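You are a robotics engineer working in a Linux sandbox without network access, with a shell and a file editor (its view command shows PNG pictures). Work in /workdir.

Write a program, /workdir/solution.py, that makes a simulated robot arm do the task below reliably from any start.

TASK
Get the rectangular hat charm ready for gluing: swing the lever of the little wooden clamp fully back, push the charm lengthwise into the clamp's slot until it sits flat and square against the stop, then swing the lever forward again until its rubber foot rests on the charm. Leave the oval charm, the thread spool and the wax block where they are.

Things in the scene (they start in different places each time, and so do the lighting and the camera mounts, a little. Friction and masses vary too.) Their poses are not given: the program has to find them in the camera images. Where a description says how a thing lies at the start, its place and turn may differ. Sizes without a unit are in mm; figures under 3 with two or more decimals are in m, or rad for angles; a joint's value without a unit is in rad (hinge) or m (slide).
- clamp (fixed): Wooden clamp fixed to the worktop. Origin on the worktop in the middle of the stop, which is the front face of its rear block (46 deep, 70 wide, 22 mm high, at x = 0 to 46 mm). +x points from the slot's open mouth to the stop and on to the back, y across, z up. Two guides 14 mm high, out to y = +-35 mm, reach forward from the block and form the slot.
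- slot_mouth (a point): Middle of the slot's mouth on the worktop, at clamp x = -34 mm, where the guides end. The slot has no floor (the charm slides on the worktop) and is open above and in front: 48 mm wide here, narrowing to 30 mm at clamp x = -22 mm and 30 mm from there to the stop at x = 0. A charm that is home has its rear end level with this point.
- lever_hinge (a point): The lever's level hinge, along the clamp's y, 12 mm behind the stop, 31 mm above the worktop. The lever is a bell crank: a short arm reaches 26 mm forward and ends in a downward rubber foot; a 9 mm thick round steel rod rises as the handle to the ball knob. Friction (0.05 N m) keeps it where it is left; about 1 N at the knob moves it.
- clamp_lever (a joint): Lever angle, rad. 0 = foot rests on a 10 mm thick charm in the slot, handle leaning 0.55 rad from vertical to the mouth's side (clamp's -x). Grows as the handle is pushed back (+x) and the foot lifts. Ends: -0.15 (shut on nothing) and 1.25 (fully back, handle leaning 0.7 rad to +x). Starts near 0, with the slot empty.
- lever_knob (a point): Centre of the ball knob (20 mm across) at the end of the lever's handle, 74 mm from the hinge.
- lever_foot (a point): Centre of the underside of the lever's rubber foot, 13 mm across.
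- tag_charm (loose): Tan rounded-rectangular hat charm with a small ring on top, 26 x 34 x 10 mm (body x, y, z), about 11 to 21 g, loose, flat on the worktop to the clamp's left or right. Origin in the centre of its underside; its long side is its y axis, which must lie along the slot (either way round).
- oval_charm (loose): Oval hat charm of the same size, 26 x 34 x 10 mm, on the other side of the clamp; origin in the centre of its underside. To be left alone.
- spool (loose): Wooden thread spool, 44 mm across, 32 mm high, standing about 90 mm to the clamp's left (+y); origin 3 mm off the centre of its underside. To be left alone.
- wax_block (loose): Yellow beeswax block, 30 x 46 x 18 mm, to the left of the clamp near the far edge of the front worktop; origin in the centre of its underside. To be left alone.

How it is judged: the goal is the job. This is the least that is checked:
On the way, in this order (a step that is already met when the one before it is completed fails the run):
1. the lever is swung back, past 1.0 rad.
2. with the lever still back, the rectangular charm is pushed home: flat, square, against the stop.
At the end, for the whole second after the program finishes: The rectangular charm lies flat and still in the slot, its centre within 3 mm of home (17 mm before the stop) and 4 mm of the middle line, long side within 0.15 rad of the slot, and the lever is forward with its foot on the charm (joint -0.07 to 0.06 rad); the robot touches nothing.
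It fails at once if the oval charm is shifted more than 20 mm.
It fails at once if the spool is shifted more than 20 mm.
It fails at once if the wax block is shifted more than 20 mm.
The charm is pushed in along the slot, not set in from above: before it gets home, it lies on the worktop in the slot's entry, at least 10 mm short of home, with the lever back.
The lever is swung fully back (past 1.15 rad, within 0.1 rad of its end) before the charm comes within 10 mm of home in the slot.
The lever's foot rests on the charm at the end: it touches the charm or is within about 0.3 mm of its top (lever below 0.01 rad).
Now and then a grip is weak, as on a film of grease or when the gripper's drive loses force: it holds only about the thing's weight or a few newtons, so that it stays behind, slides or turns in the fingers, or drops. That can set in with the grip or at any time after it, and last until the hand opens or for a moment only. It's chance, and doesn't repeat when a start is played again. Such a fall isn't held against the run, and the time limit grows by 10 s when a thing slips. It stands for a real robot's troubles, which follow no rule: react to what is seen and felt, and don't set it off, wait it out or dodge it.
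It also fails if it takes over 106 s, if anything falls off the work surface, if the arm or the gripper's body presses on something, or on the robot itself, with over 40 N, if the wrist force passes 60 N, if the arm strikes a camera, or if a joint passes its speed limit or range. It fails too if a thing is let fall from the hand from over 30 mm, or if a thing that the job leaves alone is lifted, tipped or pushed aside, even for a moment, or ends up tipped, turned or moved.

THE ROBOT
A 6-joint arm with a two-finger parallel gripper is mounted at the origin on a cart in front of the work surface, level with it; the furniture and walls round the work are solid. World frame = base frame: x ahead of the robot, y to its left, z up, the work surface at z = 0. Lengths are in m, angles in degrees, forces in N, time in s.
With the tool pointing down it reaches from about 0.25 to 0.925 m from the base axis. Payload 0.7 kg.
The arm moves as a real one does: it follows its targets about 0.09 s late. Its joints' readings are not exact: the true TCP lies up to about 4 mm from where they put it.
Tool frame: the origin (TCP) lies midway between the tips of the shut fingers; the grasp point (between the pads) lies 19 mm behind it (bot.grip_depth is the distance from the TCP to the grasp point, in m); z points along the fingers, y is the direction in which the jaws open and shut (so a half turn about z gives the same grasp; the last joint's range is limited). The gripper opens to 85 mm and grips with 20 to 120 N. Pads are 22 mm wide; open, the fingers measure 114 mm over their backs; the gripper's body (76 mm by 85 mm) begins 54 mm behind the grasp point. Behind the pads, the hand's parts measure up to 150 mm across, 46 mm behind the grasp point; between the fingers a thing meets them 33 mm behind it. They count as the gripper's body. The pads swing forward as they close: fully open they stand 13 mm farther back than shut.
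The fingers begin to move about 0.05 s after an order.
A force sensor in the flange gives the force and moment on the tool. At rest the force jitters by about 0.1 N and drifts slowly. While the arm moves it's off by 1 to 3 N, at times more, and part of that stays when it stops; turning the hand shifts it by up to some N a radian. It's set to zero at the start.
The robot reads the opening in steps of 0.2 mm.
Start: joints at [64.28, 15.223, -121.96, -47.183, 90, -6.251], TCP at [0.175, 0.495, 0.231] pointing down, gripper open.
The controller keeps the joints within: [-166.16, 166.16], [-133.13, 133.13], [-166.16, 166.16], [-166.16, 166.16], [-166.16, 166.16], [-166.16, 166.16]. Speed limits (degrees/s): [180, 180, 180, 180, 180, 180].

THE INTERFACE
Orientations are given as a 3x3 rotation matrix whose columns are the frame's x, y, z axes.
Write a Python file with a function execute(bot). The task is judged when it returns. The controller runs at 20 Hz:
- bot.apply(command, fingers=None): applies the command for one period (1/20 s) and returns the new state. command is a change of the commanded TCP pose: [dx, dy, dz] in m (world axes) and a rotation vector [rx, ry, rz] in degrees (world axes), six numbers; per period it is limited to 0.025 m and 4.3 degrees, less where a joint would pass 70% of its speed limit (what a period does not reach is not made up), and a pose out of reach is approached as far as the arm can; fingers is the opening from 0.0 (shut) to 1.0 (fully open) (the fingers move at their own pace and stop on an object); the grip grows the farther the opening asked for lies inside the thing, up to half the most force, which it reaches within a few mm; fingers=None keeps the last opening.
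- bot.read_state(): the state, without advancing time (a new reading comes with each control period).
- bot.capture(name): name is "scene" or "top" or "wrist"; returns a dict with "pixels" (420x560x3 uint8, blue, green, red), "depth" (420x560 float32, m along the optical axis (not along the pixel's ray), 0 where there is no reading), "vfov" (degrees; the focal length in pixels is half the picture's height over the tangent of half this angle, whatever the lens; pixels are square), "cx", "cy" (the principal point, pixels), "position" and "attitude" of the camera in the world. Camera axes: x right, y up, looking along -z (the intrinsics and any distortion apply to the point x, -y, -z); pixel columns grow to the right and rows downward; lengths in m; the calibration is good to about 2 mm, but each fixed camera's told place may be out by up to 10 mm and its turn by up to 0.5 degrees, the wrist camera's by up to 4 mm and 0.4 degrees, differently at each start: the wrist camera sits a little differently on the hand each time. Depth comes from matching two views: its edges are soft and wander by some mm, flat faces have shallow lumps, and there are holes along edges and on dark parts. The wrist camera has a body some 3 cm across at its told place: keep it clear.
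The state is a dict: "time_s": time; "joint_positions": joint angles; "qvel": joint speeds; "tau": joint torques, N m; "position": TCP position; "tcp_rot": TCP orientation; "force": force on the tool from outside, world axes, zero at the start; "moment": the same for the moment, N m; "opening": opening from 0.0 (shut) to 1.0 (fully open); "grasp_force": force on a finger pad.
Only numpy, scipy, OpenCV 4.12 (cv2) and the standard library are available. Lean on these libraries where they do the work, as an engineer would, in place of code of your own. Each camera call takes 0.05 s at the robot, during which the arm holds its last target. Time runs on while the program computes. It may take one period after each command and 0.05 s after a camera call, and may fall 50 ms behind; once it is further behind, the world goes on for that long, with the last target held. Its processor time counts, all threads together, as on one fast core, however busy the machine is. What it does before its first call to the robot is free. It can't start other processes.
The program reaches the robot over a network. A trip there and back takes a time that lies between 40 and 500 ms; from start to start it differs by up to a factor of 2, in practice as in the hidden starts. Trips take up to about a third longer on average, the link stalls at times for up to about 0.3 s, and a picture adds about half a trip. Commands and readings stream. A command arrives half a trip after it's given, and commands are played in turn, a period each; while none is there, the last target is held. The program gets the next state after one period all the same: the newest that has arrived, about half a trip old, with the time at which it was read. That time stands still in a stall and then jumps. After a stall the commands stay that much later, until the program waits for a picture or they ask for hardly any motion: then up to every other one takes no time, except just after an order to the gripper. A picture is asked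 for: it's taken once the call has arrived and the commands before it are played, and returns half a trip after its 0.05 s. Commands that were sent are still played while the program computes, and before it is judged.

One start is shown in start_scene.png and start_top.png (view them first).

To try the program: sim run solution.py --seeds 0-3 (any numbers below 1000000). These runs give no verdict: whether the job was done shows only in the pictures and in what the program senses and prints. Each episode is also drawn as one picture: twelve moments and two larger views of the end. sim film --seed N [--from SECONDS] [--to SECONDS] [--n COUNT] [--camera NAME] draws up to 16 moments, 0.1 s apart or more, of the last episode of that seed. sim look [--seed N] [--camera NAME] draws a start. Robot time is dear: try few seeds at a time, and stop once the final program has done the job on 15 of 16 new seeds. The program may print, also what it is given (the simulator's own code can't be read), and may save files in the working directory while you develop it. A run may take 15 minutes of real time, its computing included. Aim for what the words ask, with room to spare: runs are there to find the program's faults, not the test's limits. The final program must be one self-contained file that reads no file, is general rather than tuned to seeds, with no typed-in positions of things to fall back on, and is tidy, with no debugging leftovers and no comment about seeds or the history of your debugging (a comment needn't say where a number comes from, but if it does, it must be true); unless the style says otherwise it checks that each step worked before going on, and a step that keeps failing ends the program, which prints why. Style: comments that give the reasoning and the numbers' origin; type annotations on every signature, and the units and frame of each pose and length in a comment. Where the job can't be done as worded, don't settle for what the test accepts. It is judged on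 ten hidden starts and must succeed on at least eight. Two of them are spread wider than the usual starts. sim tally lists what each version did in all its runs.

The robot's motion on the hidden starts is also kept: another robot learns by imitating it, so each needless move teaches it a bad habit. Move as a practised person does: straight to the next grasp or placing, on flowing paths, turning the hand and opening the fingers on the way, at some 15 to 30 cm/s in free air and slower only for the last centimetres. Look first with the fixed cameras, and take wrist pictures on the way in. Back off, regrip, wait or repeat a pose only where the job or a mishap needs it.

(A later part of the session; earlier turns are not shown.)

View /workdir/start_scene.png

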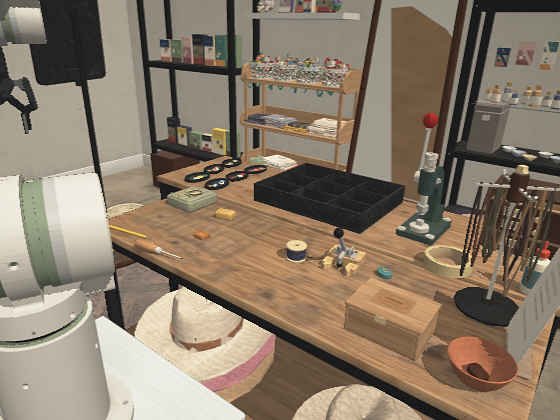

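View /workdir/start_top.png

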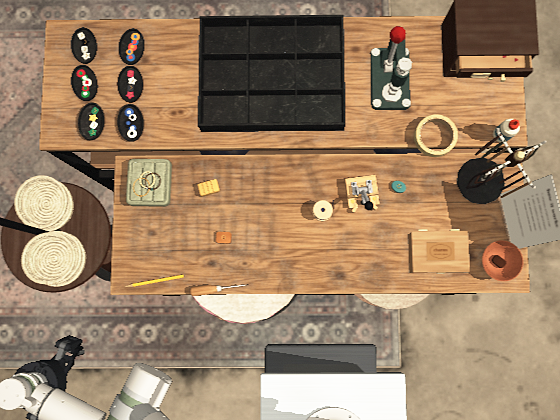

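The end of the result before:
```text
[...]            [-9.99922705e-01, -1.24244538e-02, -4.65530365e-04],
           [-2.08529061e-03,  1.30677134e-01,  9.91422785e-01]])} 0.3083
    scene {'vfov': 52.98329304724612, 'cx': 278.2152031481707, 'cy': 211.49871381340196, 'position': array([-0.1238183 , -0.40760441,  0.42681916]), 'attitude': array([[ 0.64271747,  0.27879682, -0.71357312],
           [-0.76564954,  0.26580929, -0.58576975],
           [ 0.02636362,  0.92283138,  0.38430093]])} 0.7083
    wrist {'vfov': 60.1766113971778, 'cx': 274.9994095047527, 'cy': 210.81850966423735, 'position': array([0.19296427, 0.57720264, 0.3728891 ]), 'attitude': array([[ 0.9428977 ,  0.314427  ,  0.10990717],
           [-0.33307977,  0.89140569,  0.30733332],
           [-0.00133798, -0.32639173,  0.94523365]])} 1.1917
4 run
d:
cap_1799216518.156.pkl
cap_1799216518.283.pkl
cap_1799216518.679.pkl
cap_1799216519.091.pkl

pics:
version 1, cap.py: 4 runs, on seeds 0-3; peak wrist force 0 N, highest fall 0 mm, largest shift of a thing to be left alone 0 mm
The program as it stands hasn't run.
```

```bash
cd /workdir; cat > v.py <<'E'
import numpy as np, pickle, glob, cv2
def cloud(c):
    h,w=c['depth'].shape; f=h/2/np.tan(np.radians(c['vfov'])/2)
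    u,v=np.meshgrid(np.arange(w),np.arange(h)); d=c['depth']
    p=np.stack([(u-c['cx'])/f*d,-(v-c['cy'])/f*d,-d],-1)
    return p@c['attitude'].T+c['position']
if __name__=="__main__":
  rows=[];r2=[]
  for f in sorted(glob.glob('d/cap*')):
    o=pickle.load(open(f,'rb')); c=o['top']; P=cloud(c)
    z=cv2.applyColorMap(np.clip((P[...,2]+0.02)/0.1*255,0,255).astype('u1'),cv2.COLORMAP_TURBO); z[c['depth']==0]=0
    sl=np.s_[130:310,100:520]
    rows.append(cv2.resize(np.hstack([c['pixels'][sl],z[sl]]),None,fx=2.2,fy=2.2,interpolation=cv2.INTER_CUBIC))
    r2.append(cv2.resize(o['scene']['pixels'][170:350,130:480],None,fx=2.5,fy=2.5,interpolation=cv2.INTER_CUBIC))
  cv2.imwrite('a.png',np.vstack(rows)); cv2.imwrite('b.png',np.vstack([np.hstack(r2[:2]),np.hstack(r2[2:])]))
  cv2.imwrite('c.png',o['wrist']['pixels'])
E
python3 v.py
```

View /workdir/a.png

View /workdir/b.png

View /workdir/c.png

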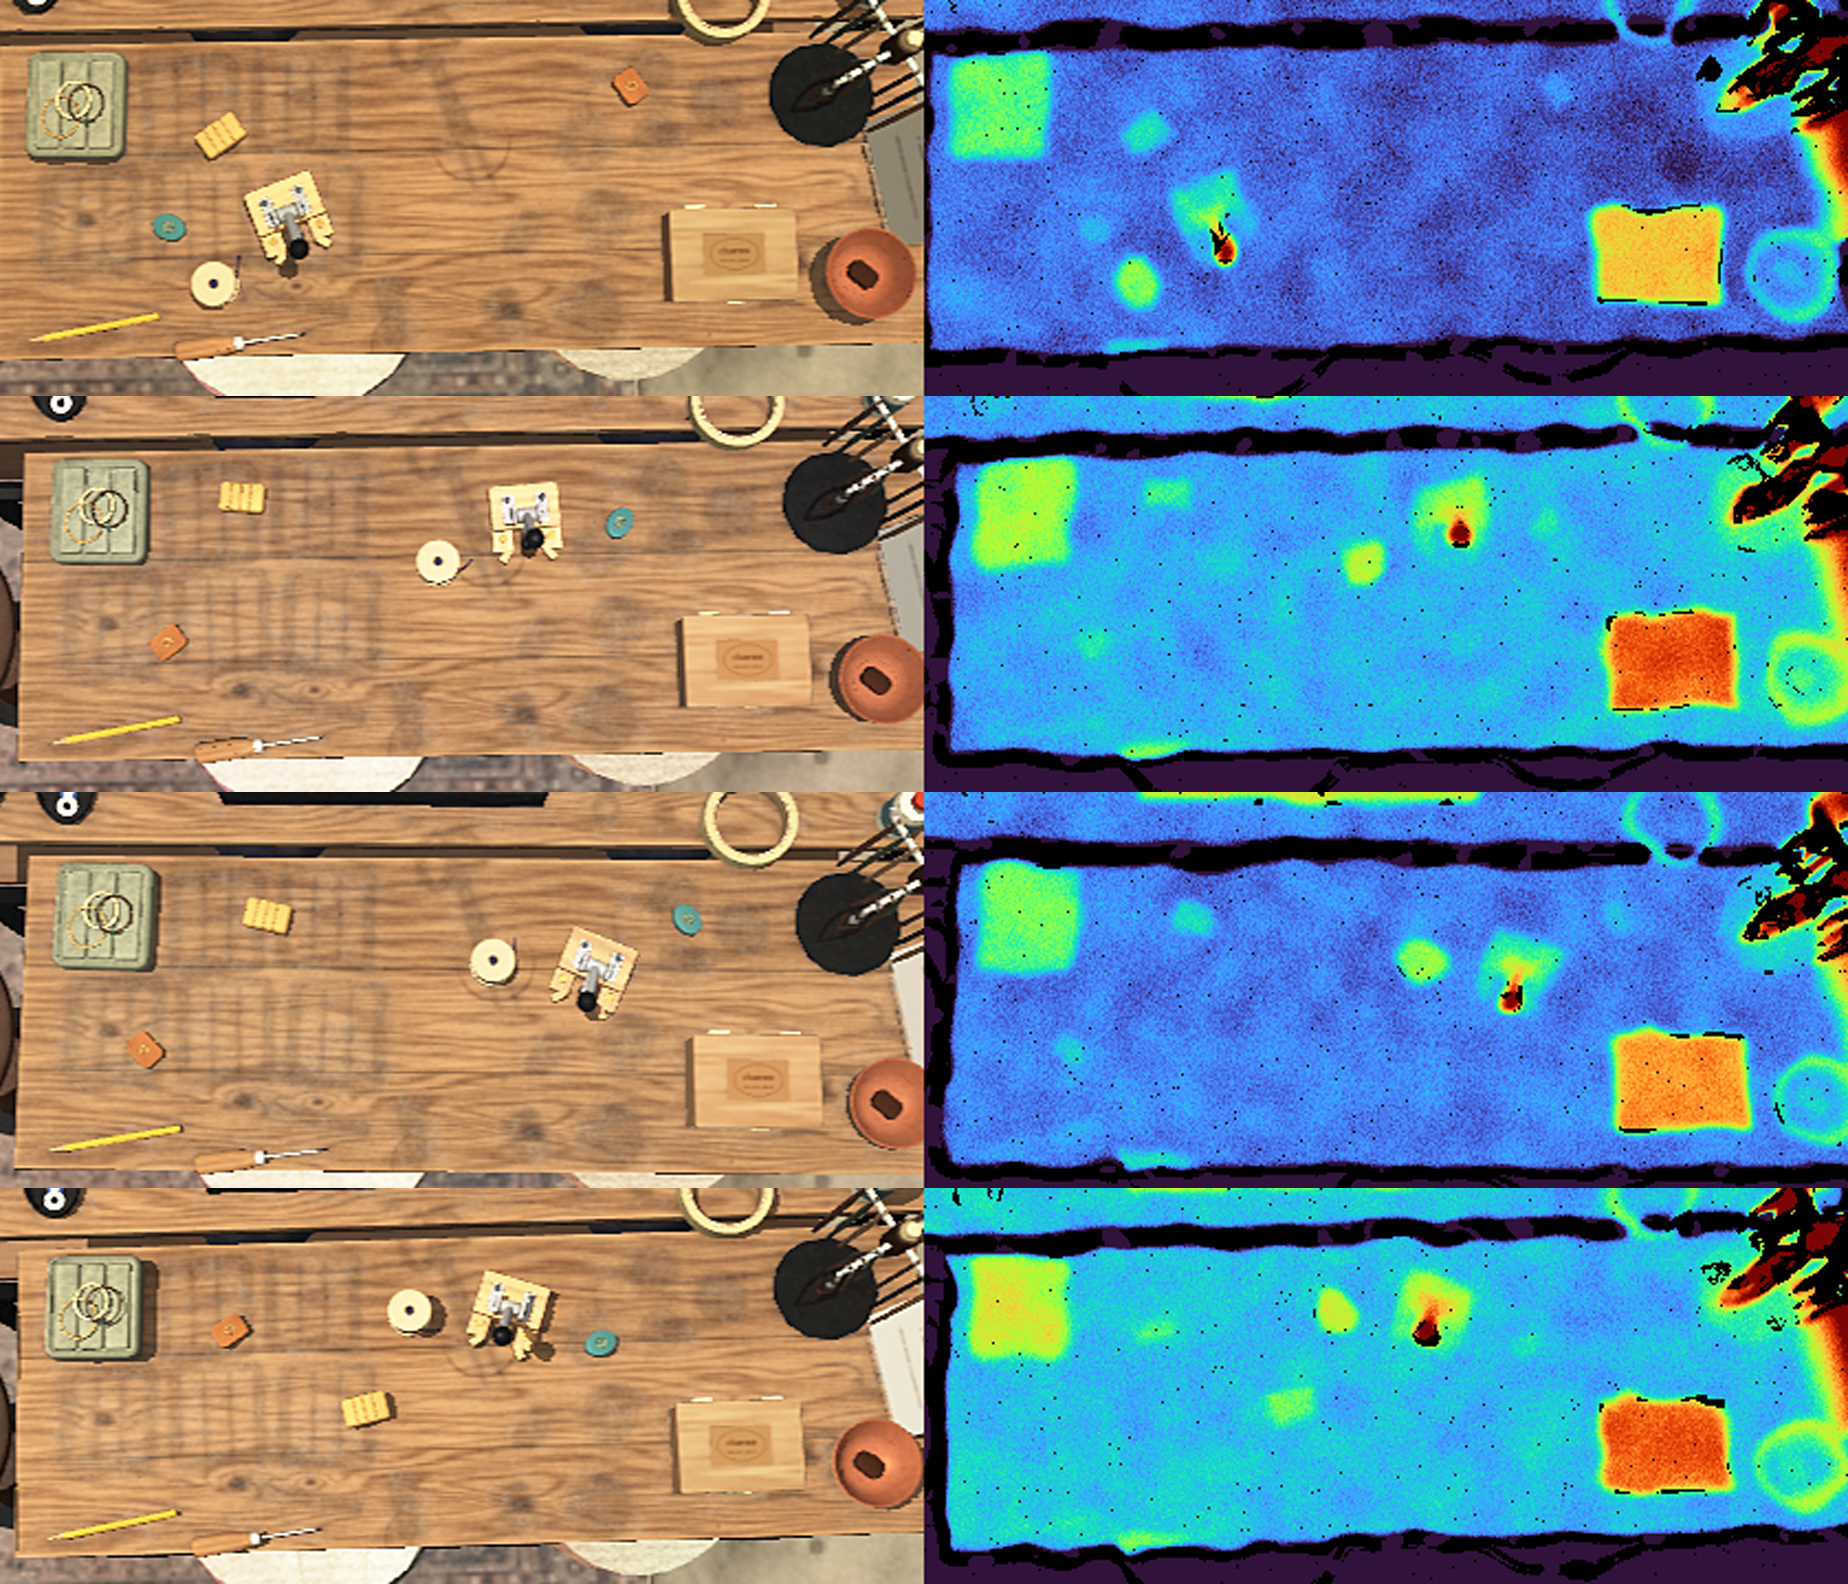

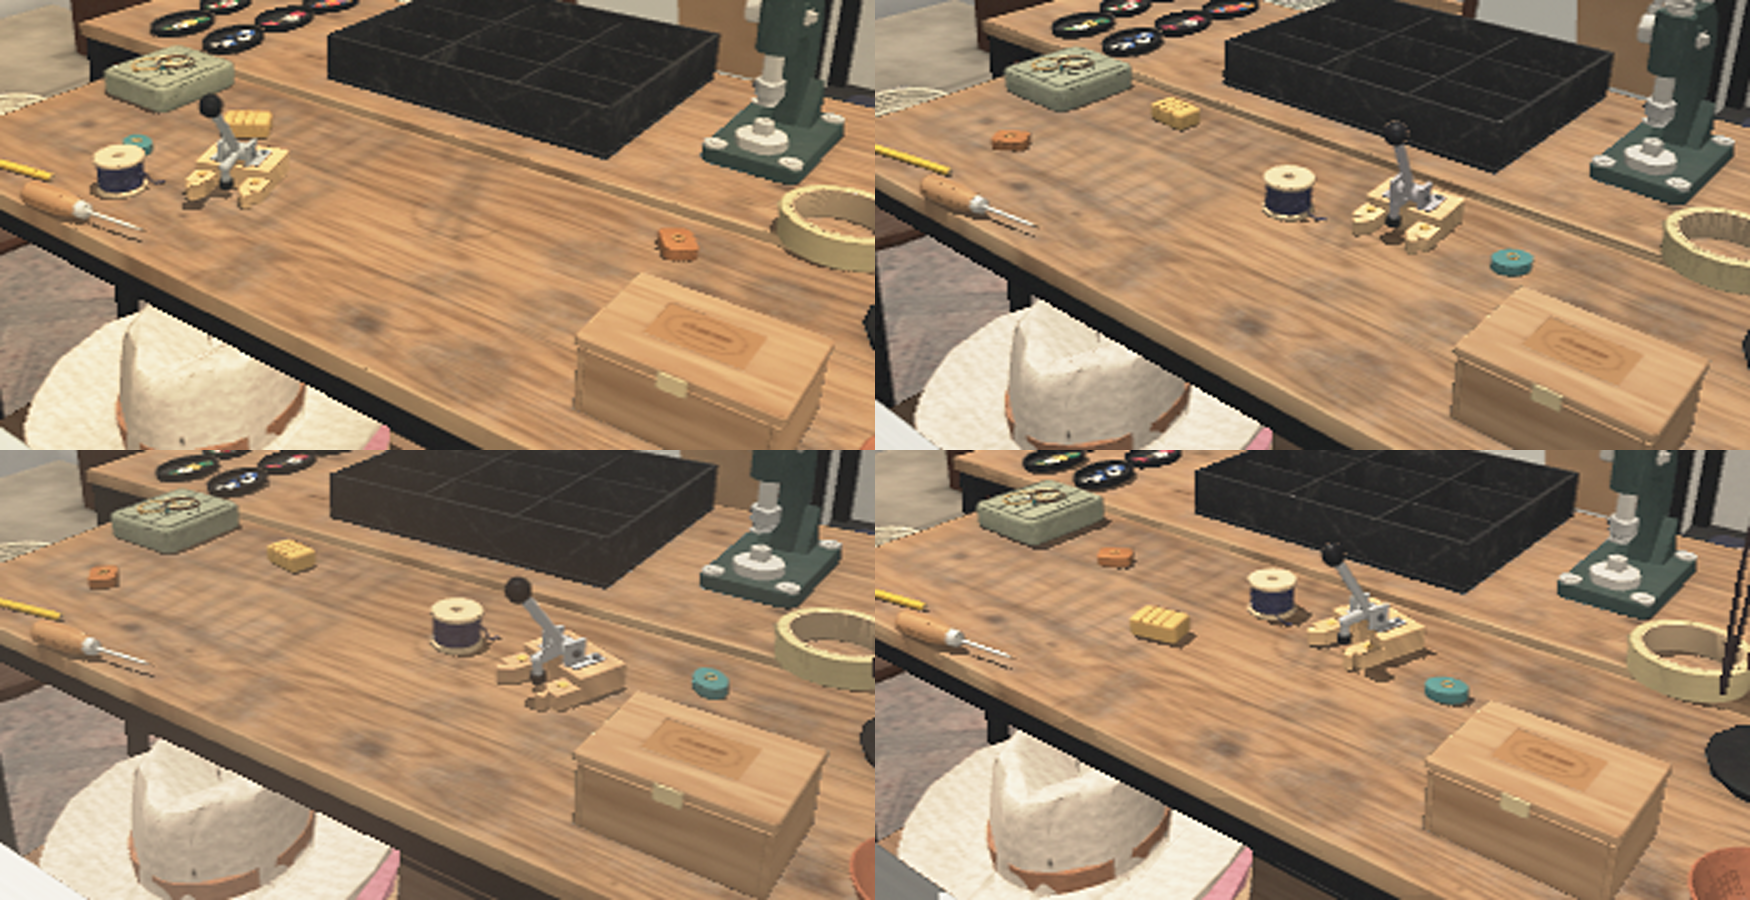

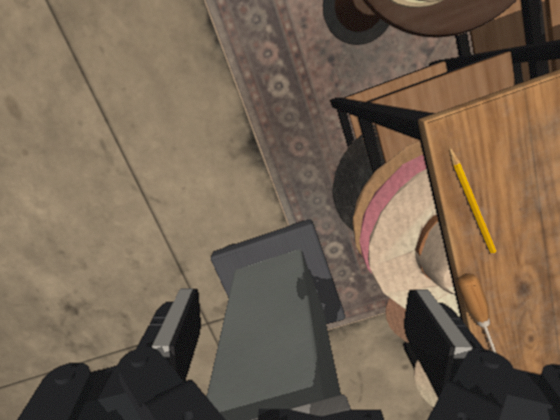

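```bash
cd /workdir; time sim look --seed 10 --camera top; ls pics; for s in $(seq 11 45); do sim look --seed $s --camera top >/dev/null; done; ls pics; sim tally
```

```text
picture: /workdir/pics/look_1.png
look_1.png
look_1.png
look_10.png
look_11.png
look_12.png
look_13.png
look_14.png
look_15.png
look_16.png
look_17.png
look_18.png
look_19.png
look_2.png
look_20.png
look_21.png
look_22.png
look_23.png
look_24.png
look_25.png
look_26.png
look_27.png
look_28.png
look_29.png
look_3.png
look_30.png
look_31.png
look_32.png
look_33.png
look_34.png
look_35.png
look_36.png
look_4.png
look_5.png
look_6.png
look_7.png
look_8.png
look_9.png
version 1, cap.py: 4 runs, on seeds 0-3; peak wrist force 0 N, highest fall 0 mm, largest shift of a thing to be left alone 0 mm
The program as it stands hasn't run.

real	0m5.952s
user	0m0.059s
sys	0m0.012s
```

```bash
cd /workdir; python3 -c "
import cv2,numpy as np
I=[cv2.imread(f'pics/look_{i}.png') for i in range(1,37)]; print(I[0].shape)
I=[cv2.resize(i,(560,420))[100:320,90:560].copy() for i in I]
for k,i in enumerate(I): cv2.putText(i,str(k+10),(3,18),0,.7,(0,0,255),2)
cv2.imwrite('a.png',np.vstack([np.hstack(I[k:k+4]) for k in range(0,36,4)]))"
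```

View /workdir/a.png

```text
(420, 560, 3)
```

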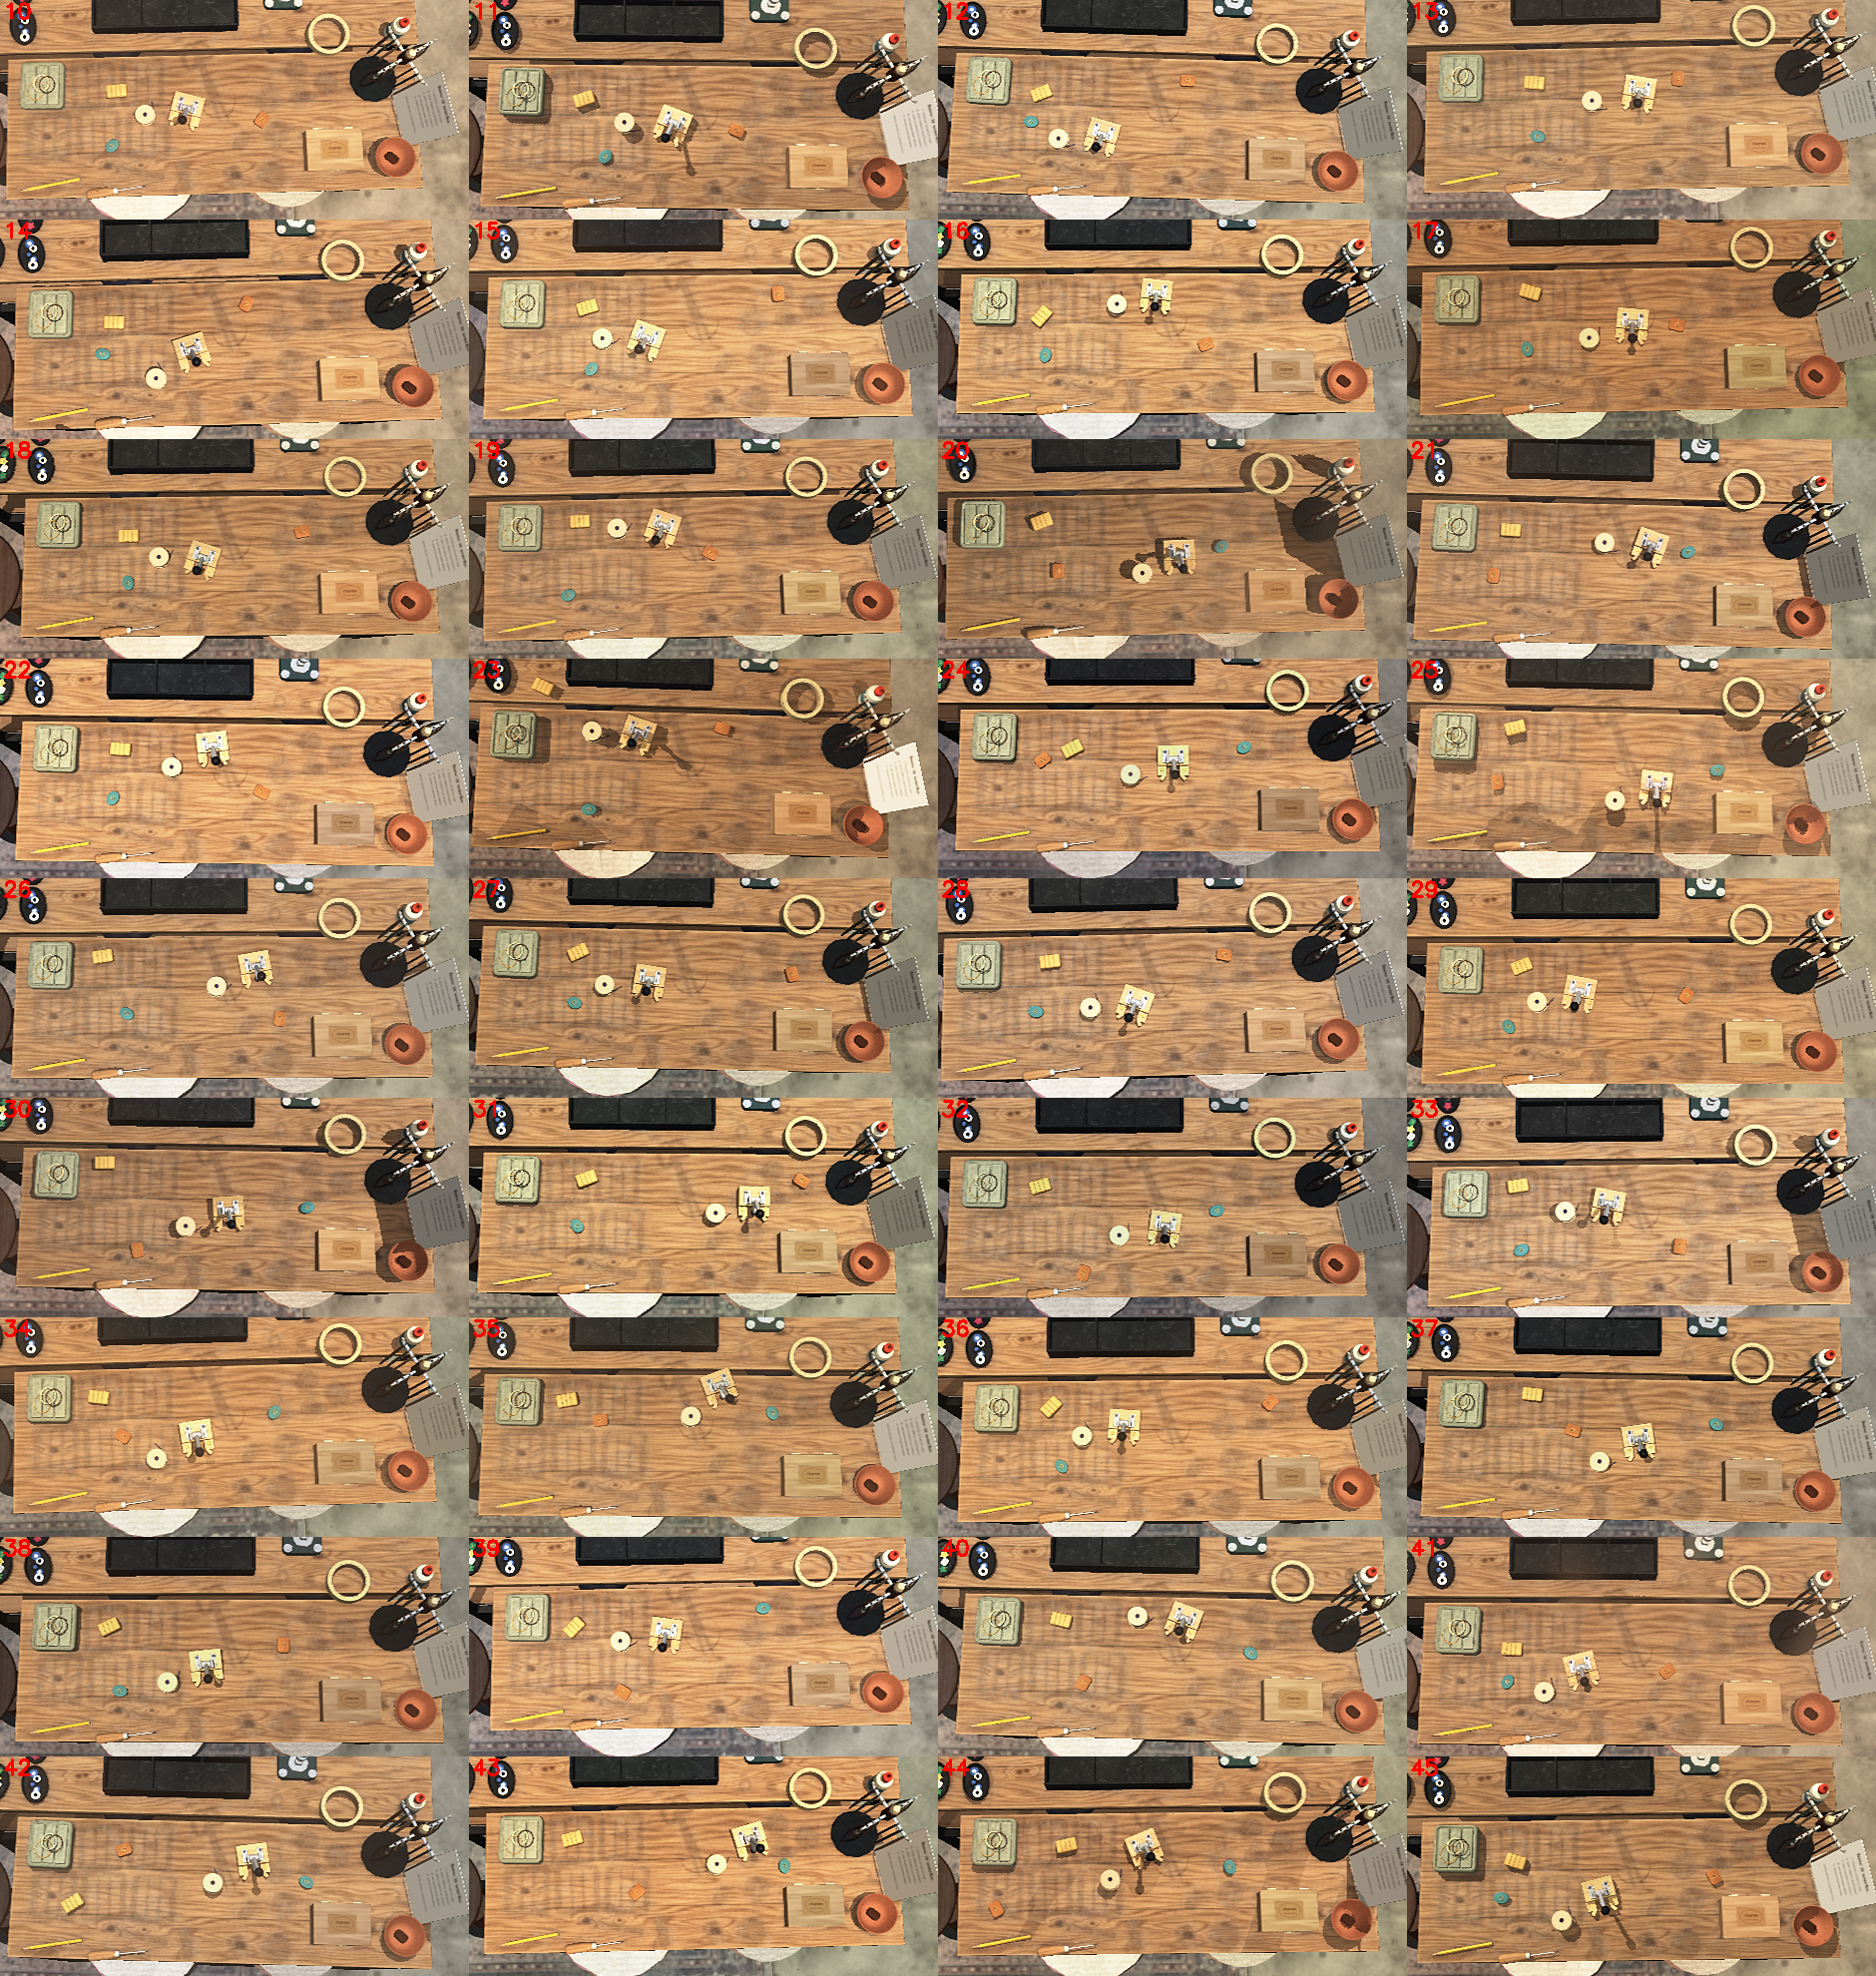

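```bash
cd /workdir; mkdir -p looks; for i in $(seq 1 36); do mv pics/look_$i.png looks/s$((i+9)).png; done; cat > t.py <<'E'
import cv2,numpy as np
R=[]
for s in (11,17,20,22,23,25,32,39,44,45):
    im=cv2.imread(f'looks/s{s}.png')[100:320,90:560]; L=np.log(im.astype('f4')+4)
    a=L[...,2]-L[...,1]; b=L[...,1]-L[...,0]
    a-=np.median(a); b-=np.median(b)
    f=lambda x:cv2.applyColorMap(np.clip(128+x*400,0,255).astype('u1'),cv2.COLORMAP_TURBO)
    R.append(np.hstack([im,f(a),f(b),f(a-0.6*b)]))
cv2.imwrite('a.png',np.vstack(R))
E
python3 t.py
```

View /workdir/a.png

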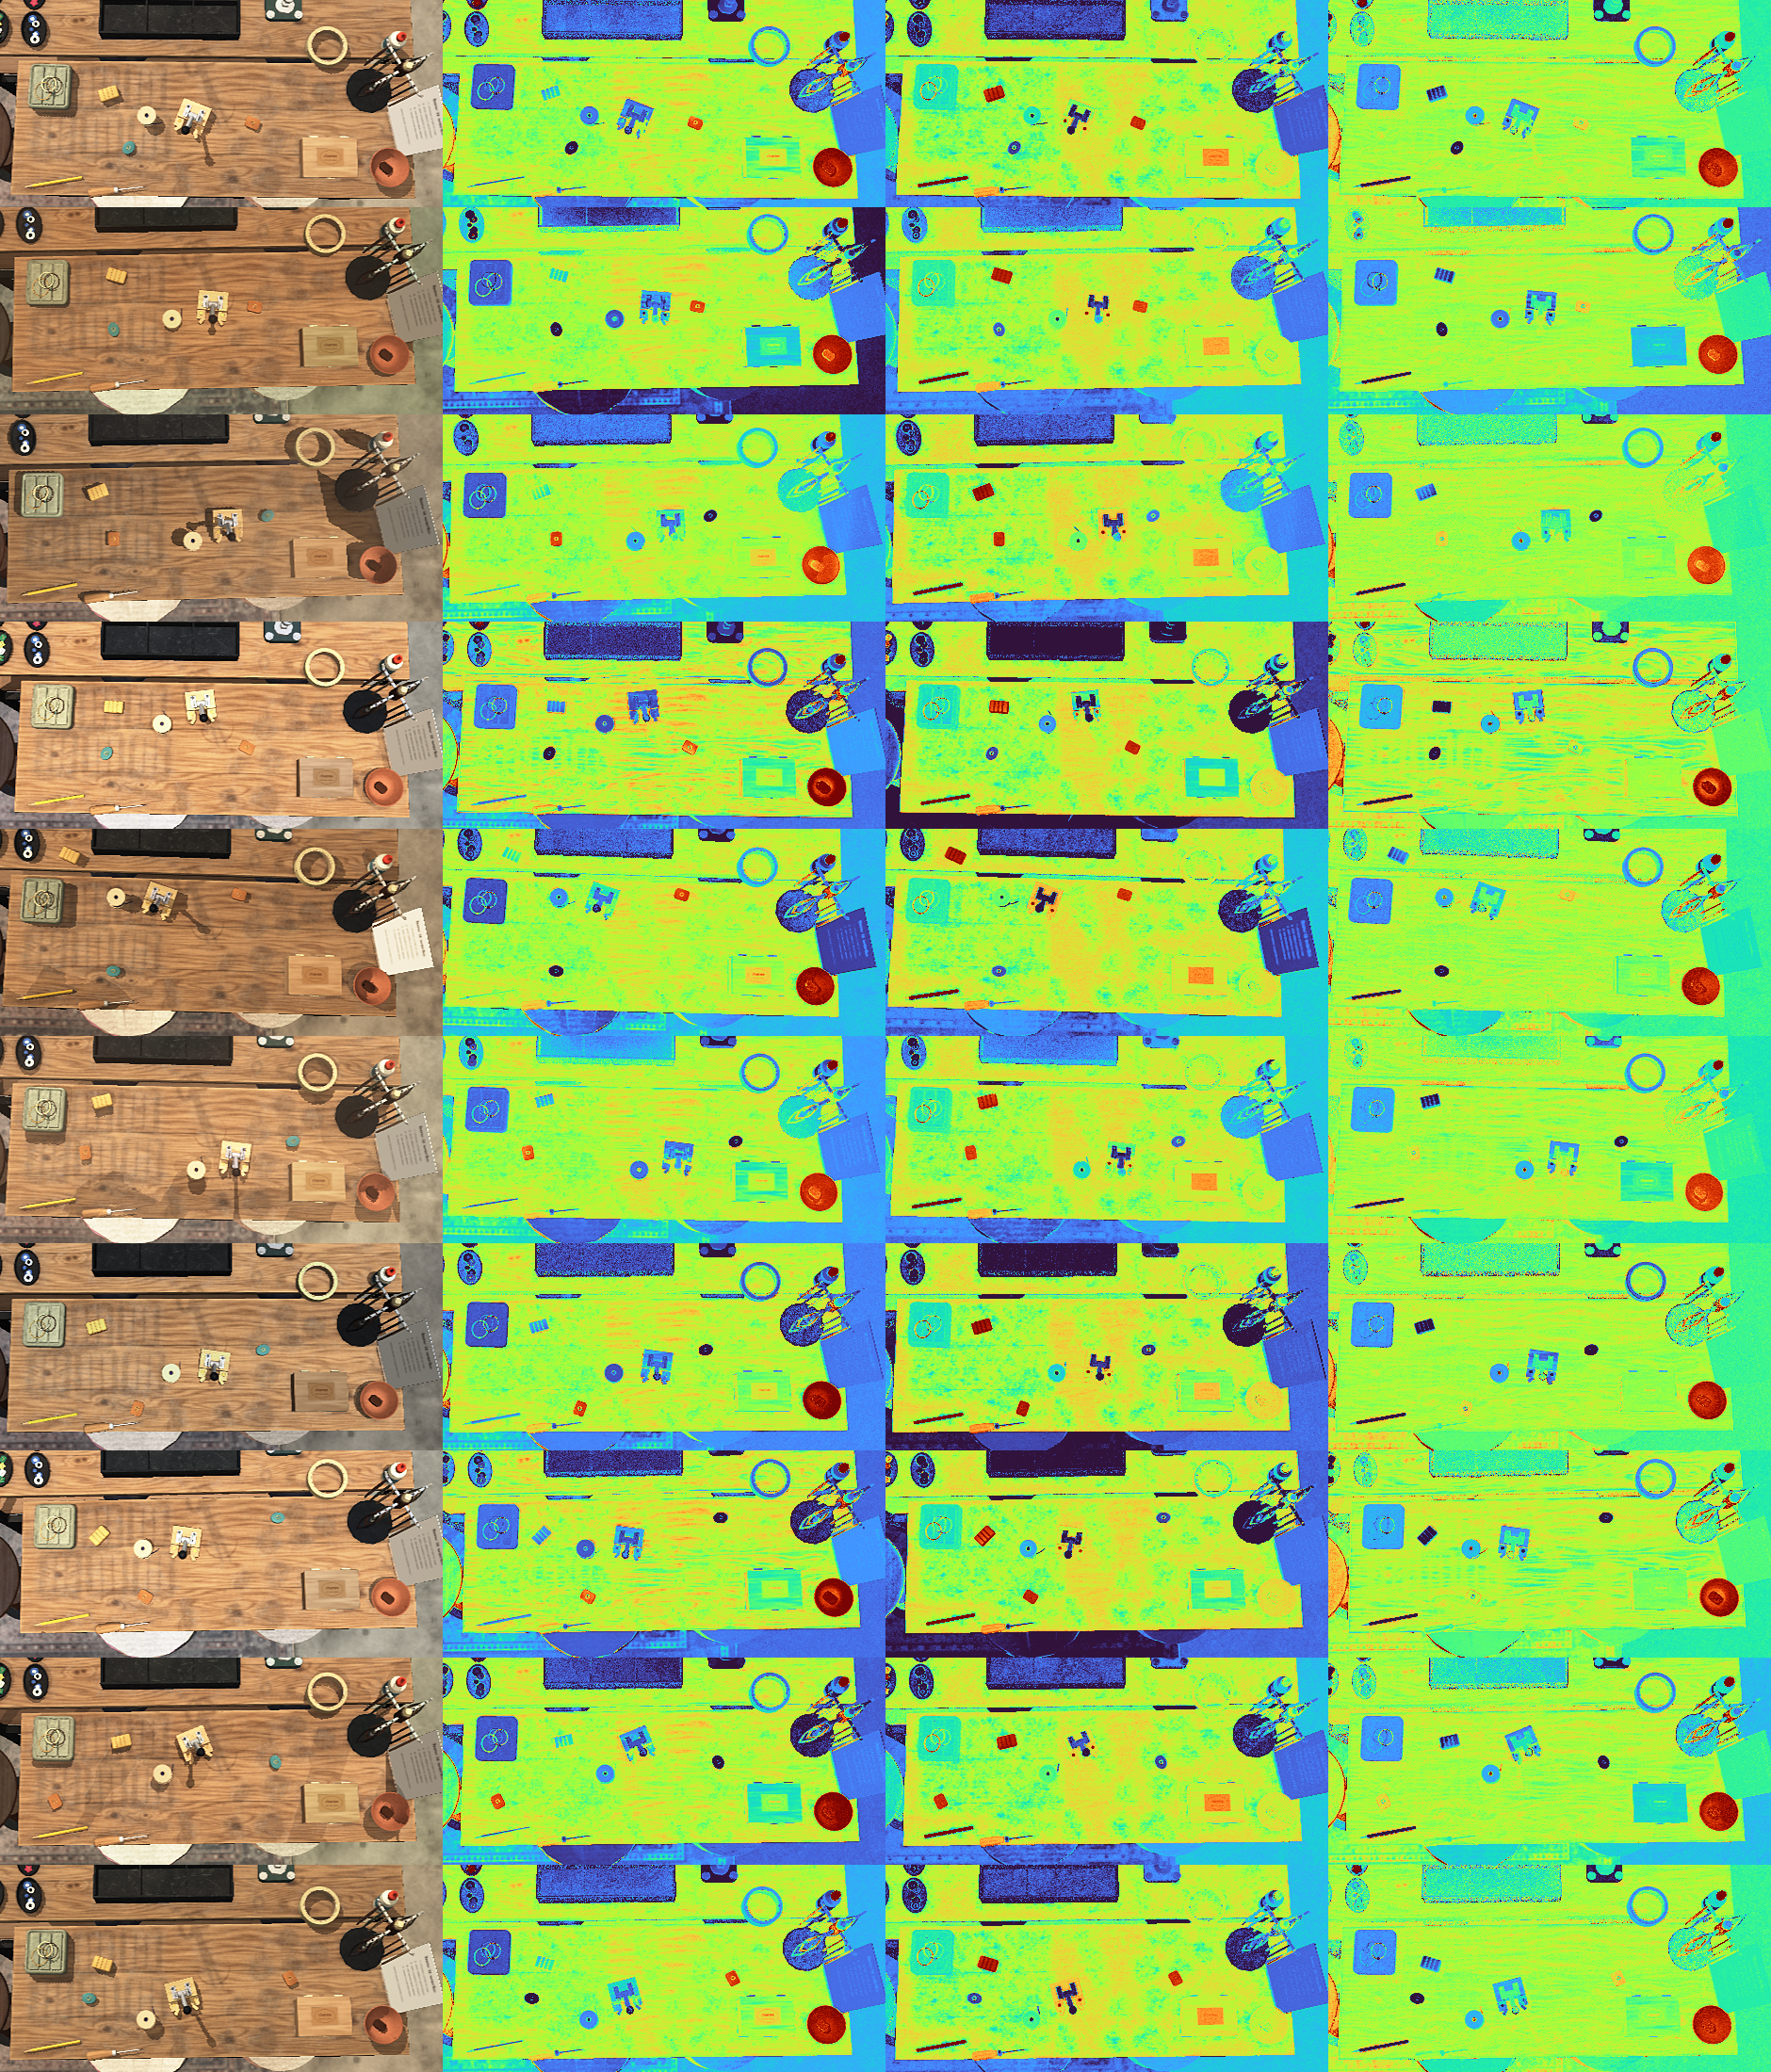

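```bash
cd /workdir; cat > lib0.py <<'E'
import numpy as np, cv2, pickle, time
from scipy.spatial.transform import Rotation
def focal(c): return c['pixels'].shape[0]/2/np.tan(np.radians(c['vfov'])/2)
def cloud(c):
    h,w=c['depth'].shape; f=focal(c)
    u,v=np.meshgrid(np.arange(w),np.arange(h)); d=c['depth']
    p=np.stack([(u-c['cx'])/f*d,-(v-c['cy'])/f*d,-d],-1)
    return p@c['attitude'].T+c['position']
def project(c,P):
    q=(P-c['position'])@c['attitude']; f=focal(c)
    return np.stack([c['cx']+f*q[...,0]/-q[...,2],c['cy']-f*q[...,1]/-q[...,2]],-1)
def rough(c):
    P=cloud(c); ok=c['depth']>0
    m=ok&(abs(P[...,2])<.03)&(P[...,0]>.3); z0=np.median(P[m][:,2])
    L=np.log(c['pixels'].astype('f4')+4); a=L[...,2]-L[...,1]; b=L[...,1]-L[...,0]
    a-=np.median(a[m]); b-=np.median(b[m])
    H=np.where(ok,P[...,2]-z0,0).astype('f4')
    xs=np.arange(.25,.8,.002); ys=np.arange(-.5,.6,.002)
    G=np.stack([*np.meshgrid(xs,ys,indexing='ij'),np.full((len(xs),len(ys)),z0+.018)],-1)
    uv=project(c,G).astype('f4'); rm=lambda I:cv2.remap(I,uv[...,0],uv[...,1],cv2.INTER_LINEAR)
    A=rm(np.clip(-a/.12,0,1)); Hh=rm(np.clip(H,0,.05))
    g=np.arange(-32,33)*.002; X,Y=np.meshgrid(g,g,indexing='ij'); best=(-9,)
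    for t in np.radians(np.arange(-60,61,5)):
        x=X*np.cos(t)+Y*np.sin(t); y=abs(-X*np.sin(t)+Y*np.cos(t))
        blk=(x>0)&(x<.046)&(y<.035); gd=(x>-.034)&(x<=0)&(y<.035)&(y>.015); lv=(x>-.036)&(x<.02)&(y<.007)
        T=(blk|gd|lv).astype('f4'); Th=cv2.GaussianBlur(np.where(lv,.05,blk*.022+gd*.014).astype('f4'),(0,0),2)
        s=cv2.matchTemplate(A,T,cv2.TM_CCOEFF_NORMED)+cv2.matchTemplate(Hh,Th,cv2.TM_CCOEFF_NORMED)
        i,j=np.unravel_index(s.argmax(),s.shape)
        if s[i,j]>best[0]: best=(s[i,j],xs[i+32],ys[j+32],t)
    M=rm(np.minimum(a,b)); M=cv2.GaussianBlur(M,(0,0),1)>.09
    n,lab,st,ce=cv2.connectedComponentsWithStats(M.astype('u1')); ch=[]
    for k in range(1,n):
        if 120<st[k,4]<330 and np.median(Hh[lab==k])<.02:
            p=G[lab==k][:,:2]; w,V=np.linalg.eigh(np.cov(p.T)); ch.append((p.mean(0),np.arctan(V[1,1]/V[0,1]),np.sqrt(12*w)))
    return best,ch
def down(yaw):
    c,s=np.cos(yaw),np.sin(yaw); return np.array([[c,s,0],[s,-c,0],[0,0,-1.]])
class Arm:
    def __init__(s,bot):
        s.bot=bot; s.st=bot.read_state(); s.p=s.st['position'].copy(); s.R=s.st['tcp_rot'].copy(); s.log=[]
    def step(s,p,R,f=None):
        rv=Rotation.from_matrix(R@s.R.T).as_rotvec(degrees=True)
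        s.st=s.bot.apply([*(p-s.p),*rv],f); s.p=np.array(p); s.R=R; s.log.append((s.p,s.st))
    def go(s,p,yaw,f=None,v=.2):
        p=np.array(p);p0=s.p;R0=s.R; rv=Rotation.from_matrix(down(yaw)@R0.T).as_rotvec()
        n=int(max(np.linalg.norm(p-p0)/v,np.linalg.norm(rv)/.8,.3)*20)+1
        for k in range(1,n+1):
            u=k/n; u=u*u*(3-2*u); s.step(p0+u*(p-p0),Rotation.from_rotvec(rv*u).as_matrix()@R0,f)
    def hold(s,n,f=None):
        for _ in range(n): s.step(s.p,s.R,f)
E
python3 -c "
from lib0 import *; import glob
for f in sorted(glob.glob('d/cap*')):
    t=time.time();print(rough(pickle.load(open(f,'rb'))['top']),time.time()-t)"
cat lib0.py > e1.py; cat >> e1.py <<'E'
def execute(bot):
    A=Arm(bot); top=bot.capture('top'); (sc,cx,cy,t),ch=rough(top); out={'top':top,'rough':(cx,cy,t),'w':[]}
    W=lambda x,y,z:np.array([cx+x*np.cos(t)-y*np.sin(t),cy+x*np.sin(t)+y*np.cos(t),z])
    def snap():
        c=bot.capture('wrist'); A.hold(5); out['w'].append((c,A.st))
    A.go(W(-.08,0,.14),t,0.); snap(); snap()
    A.go(W(-.07,0,.09),t,0.); snap()
    A.go(W(-.07,0,.04),t,0.); snap()
    A.go(W(-.07,0,.012),t,0.); A.hold(6); n=len(A.log); f0=A.st['force']
    for k in range(100):
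        A.step(A.p+[0,0,-.0003],A.R)
        if A.st['force'][2]-f0[2]>5: break
    A.hold(8)
    for p,s in A.log[n:][-26:]: print(round(s['time_s'],2),(p[2]*1e3).round(2),(s['position']*1e3).round(2),s['force'].round(1))
    A.go(W(-.07,0,.14),t,.55)
    c,y,_=ch[0]; d=np.array([np.cos(y),np.sin(y)])
    A.go([*(c-.02*d),.14],y); A.go([*(c-.02*d),.07],y); snap()
    out['log']=A.log
    pickle.dump(out,open(f"/workdir/d/e1_{cy:.3f}.pkl","wb"))
E
sim run e1.py --seeds 0-1
```

```text
((np.float32(1.6555266), np.float64(0.4480000000000002), np.float64(0.21000000000000063), np.float64(0.3490658503988659)), [(array([ 0.58292237, -0.13461187]), np.float64(0.6529694382286657), array([0.02625854, 0.03288476]))]) 0.3446190357208252
((np.float32(1.6579235), np.float64(0.5580000000000003), np.float64(-0.033999999999999586), np.float64(0.08726646259971647)), [(array([0.44301869, 0.33392523]), np.float64(-0.9561714327948895), array([0.02592063, 0.03261286]))]) 0.35593533515930176
((np.float32(1.7689319), np.float64(0.5240000000000002), np.float64(-0.07999999999999963), np.float64(-0.3490658503988659)), [(array([0.45158685, 0.37021596]), np.float64(0.8570421381465433), array([0.02536513, 0.03382013]))]) 0.2886514663696289
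((np.float32(1.7401495), np.float64(0.5620000000000003), np.float64(-0.007999999999999563), np.float64(-0.3490658503988659)), [(array([0.55937441, 0.27747867]), np.float64(-0.9795708798862145), array([0.02559814, 0.03247236]))]) 0.30454230308532715
seed 0: ran (15.61 s, 0.12 s of it while the program computed)
  peaks (forces smoothed over 0.04 s; joint_speed as a share of its limit): {'wrist_N': 45.65, 'joint_speed': 0.34}
  printed:
    8.9 2.7 [458.35 -55.81   5.3 ] [ 5.4 -8.4 -0.1]
    8.97 2.4 [458.35 -55.81   4.9 ] [ 5.  -9.   0.6]
    9.03 2.1 [458.35 -55.81   4.55] [ 5.1 -9.   0.4]
    9.07 1.8 [458.34 -55.81   4.24] [ 5.  -9.1  0.4]
    9.12 1.5 [458.35 -55.81   3.95] [ 5.2 -8.6  0.6]
    9.18 1.2 [458.35 -55.81   3.65] [ 5.3 -8.6  0.5]
    9.21 0.9 [458.35 -55.81   3.44] [ 5.  -9.1  0.2]
    9.28 0.6 [458.35 -55.81   2.99] [ 5.5 -8.6  0.9]
    9.33 0.3 [458.35 -55.81   2.7 ] [ 5.8 -8.3  0.5]
    9.38 0.0 [458.35 -55.81   2.39] [ 6.  -8.1  0.1]
    9.43 -0.3 [458.35 -55.81   2.09] [ 5.4 -8.5  0.3]
    9.45 -0.6 [458.35 -55.81   1.99] [ 5.4 -8.4  0.2]
    9.51 -0.9 [458.35 -55.81   1.65] [ 5.8 -8.5 -0.4]
    9.58 -1.2 [458.35 -55.81   1.19] [ 5.5 -8.7  0.2]
    9.62 -1.5 [458.34 -55.81   0.94] [ 6.  -8.5  0.6]
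    9.68 -1.8 [458.34 -55.81   0.65] [ 5.2 -9.4  0.7]
    9.72 -2.1 [ 4.5834e+02 -5.5810e+01  3.9000e-01] [ 5.2 -9.   0.2]
    9.77 -2.4 [ 4.5836e+02 -5.5810e+01  2.4000e-01] [ 2.  -8.   6.2]
    9.83 -2.4 [ 4.5842e+02 -5.5820e+01  1.9000e-01] [-5.2 -6.4 16.2]
    9.88 -2.4 [ 4.5845e+02 -5.5820e+01  1.6000e-01] [-8.6 -5.3 20.4]
    9.93 -2.4 [ 4.5848e+02 -5.5830e+01  1.4000e-01] [-12.6  -4.4  26.3]
    9.98 -2.4 [ 4.5852e+02 -5.5840e+01  1.0000e-01] [-18.3  -3.2  33. ]
    10.03 -2.4 [ 4.5853e+02 -5.5840e+01  9.0000e-02] [-19.   -2.8  34.9]
    10.07 -2.4 [ 4.5854e+02 -5.5840e+01  8.0000e-02] [-20.1  -2.8  37.8]
    10.12 -2.4 [ 4.5854e+02 -5.5840e+01  8.0000e-02] [-19.8  -2.6  38.4]
    10.15 -2.4 [ 4.5854e+02 -5.5840e+01  8.0000e-02] [-19.9  -2.4  38. ]
seed 1: ran (13.97 s, 0.07 s of it while the program computed)
  peaks (forces smoothed over 0.04 s; joint_speed as a share of its limit): {'wrist_N': 43.94, 'joint_speed': 0.39}
  printed:
    7.53 3.0 [382.33 186.37   5.3 ] [-4.8 -0.5  0.5]
    7.58 2.7 [382.33 186.37   5.  ] [-4.4 -0.6  0.8]
    7.62 2.4 [382.33 186.37   4.75] [-4.5 -0.2  0.1]
    7.67 2.1 [382.34 186.37   4.45] [-3.8 -1.1  0.5]
    7.72 1.8 [382.34 186.37   4.15] [-3.6 -0.5  1. ]
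    7.77 1.5 [382.33 186.37   3.85] [-3.5 -0.6  1.3]
    7.81 1.2 [382.33 186.37   3.6 ] [-3.5 -0.3  1. ]
    7.84 0.9 [382.33 186.37   3.4 ] [-3.9 -0.   0.9]
    7.88 0.6 [382.33 186.37   3.15] [-3.6 -0.7  0.6]
    7.95 0.3 [382.33 186.37   2.75] [-3.3 -1.   0.9]
    8.01 0.0 [382.33 186.37   2.4 ] [-3.5 -0.7  1. ]
    8.04 -0.3 [382.34 186.37   2.2 ] [-3.7 -1.1  0.9]
    8.09 -0.6 [382.33 186.37   1.9 ] [-3.7 -0.6  1.2]
    8.14 -0.9 [382.33 186.37   1.6 ] [-3.4 -0.3  1.2]
    8.22 -1.2 [382.33 186.37   1.1 ] [-3.9 -0.3  0.8]
    8.28 -1.5 [382.34 186.37   0.8 ] [-4.4 -0.5  0.6]
    8.32 -1.8 [382.33 186.37   0.55] [-4.2 -0.8  0.6]
    8.37 -2.1 [382.38 186.39   0.42] [-10.1  -2.9  10.9]
    8.41 -2.1 [382.41 186.4    0.39] [-14.2  -4.1  16.8]
    8.46 -2.1 [3.8245e+02 1.8641e+02 3.6000e-01] [-18.8  -5.8  22.7]
    8.51 -2.1 [3.8248e+02 1.8642e+02 3.3000e-01] [-23.1  -7.5  29.1]
    8.57 -2.1 [3.8249e+02 1.8643e+02 3.1000e-01] [-25.2  -8.   32.5]
    8.61 -2.1 [3.8250e+02 1.8643e+02 3.0000e-01] [-26.3  -8.1  35.7]
    8.67 -2.1 [3.8251e+02 1.8643e+02 2.9000e-01] [-27.3  -8.4  37.9]
    8.72 -2.1 [3.8251e+02 1.8643e+02 2.9000e-01] [-26.8  -8.4  37.6]
    8.78 -2.1 [3.8251e+02 1.8643e+02 2.9000e-01] [-27.1  -8.6  37.2]
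seed 0 drawn, picture: /workdir/pics/film_6_0.png
seed 1 drawn, picture: /workdir/pics/film_6_1.png
2 run
```

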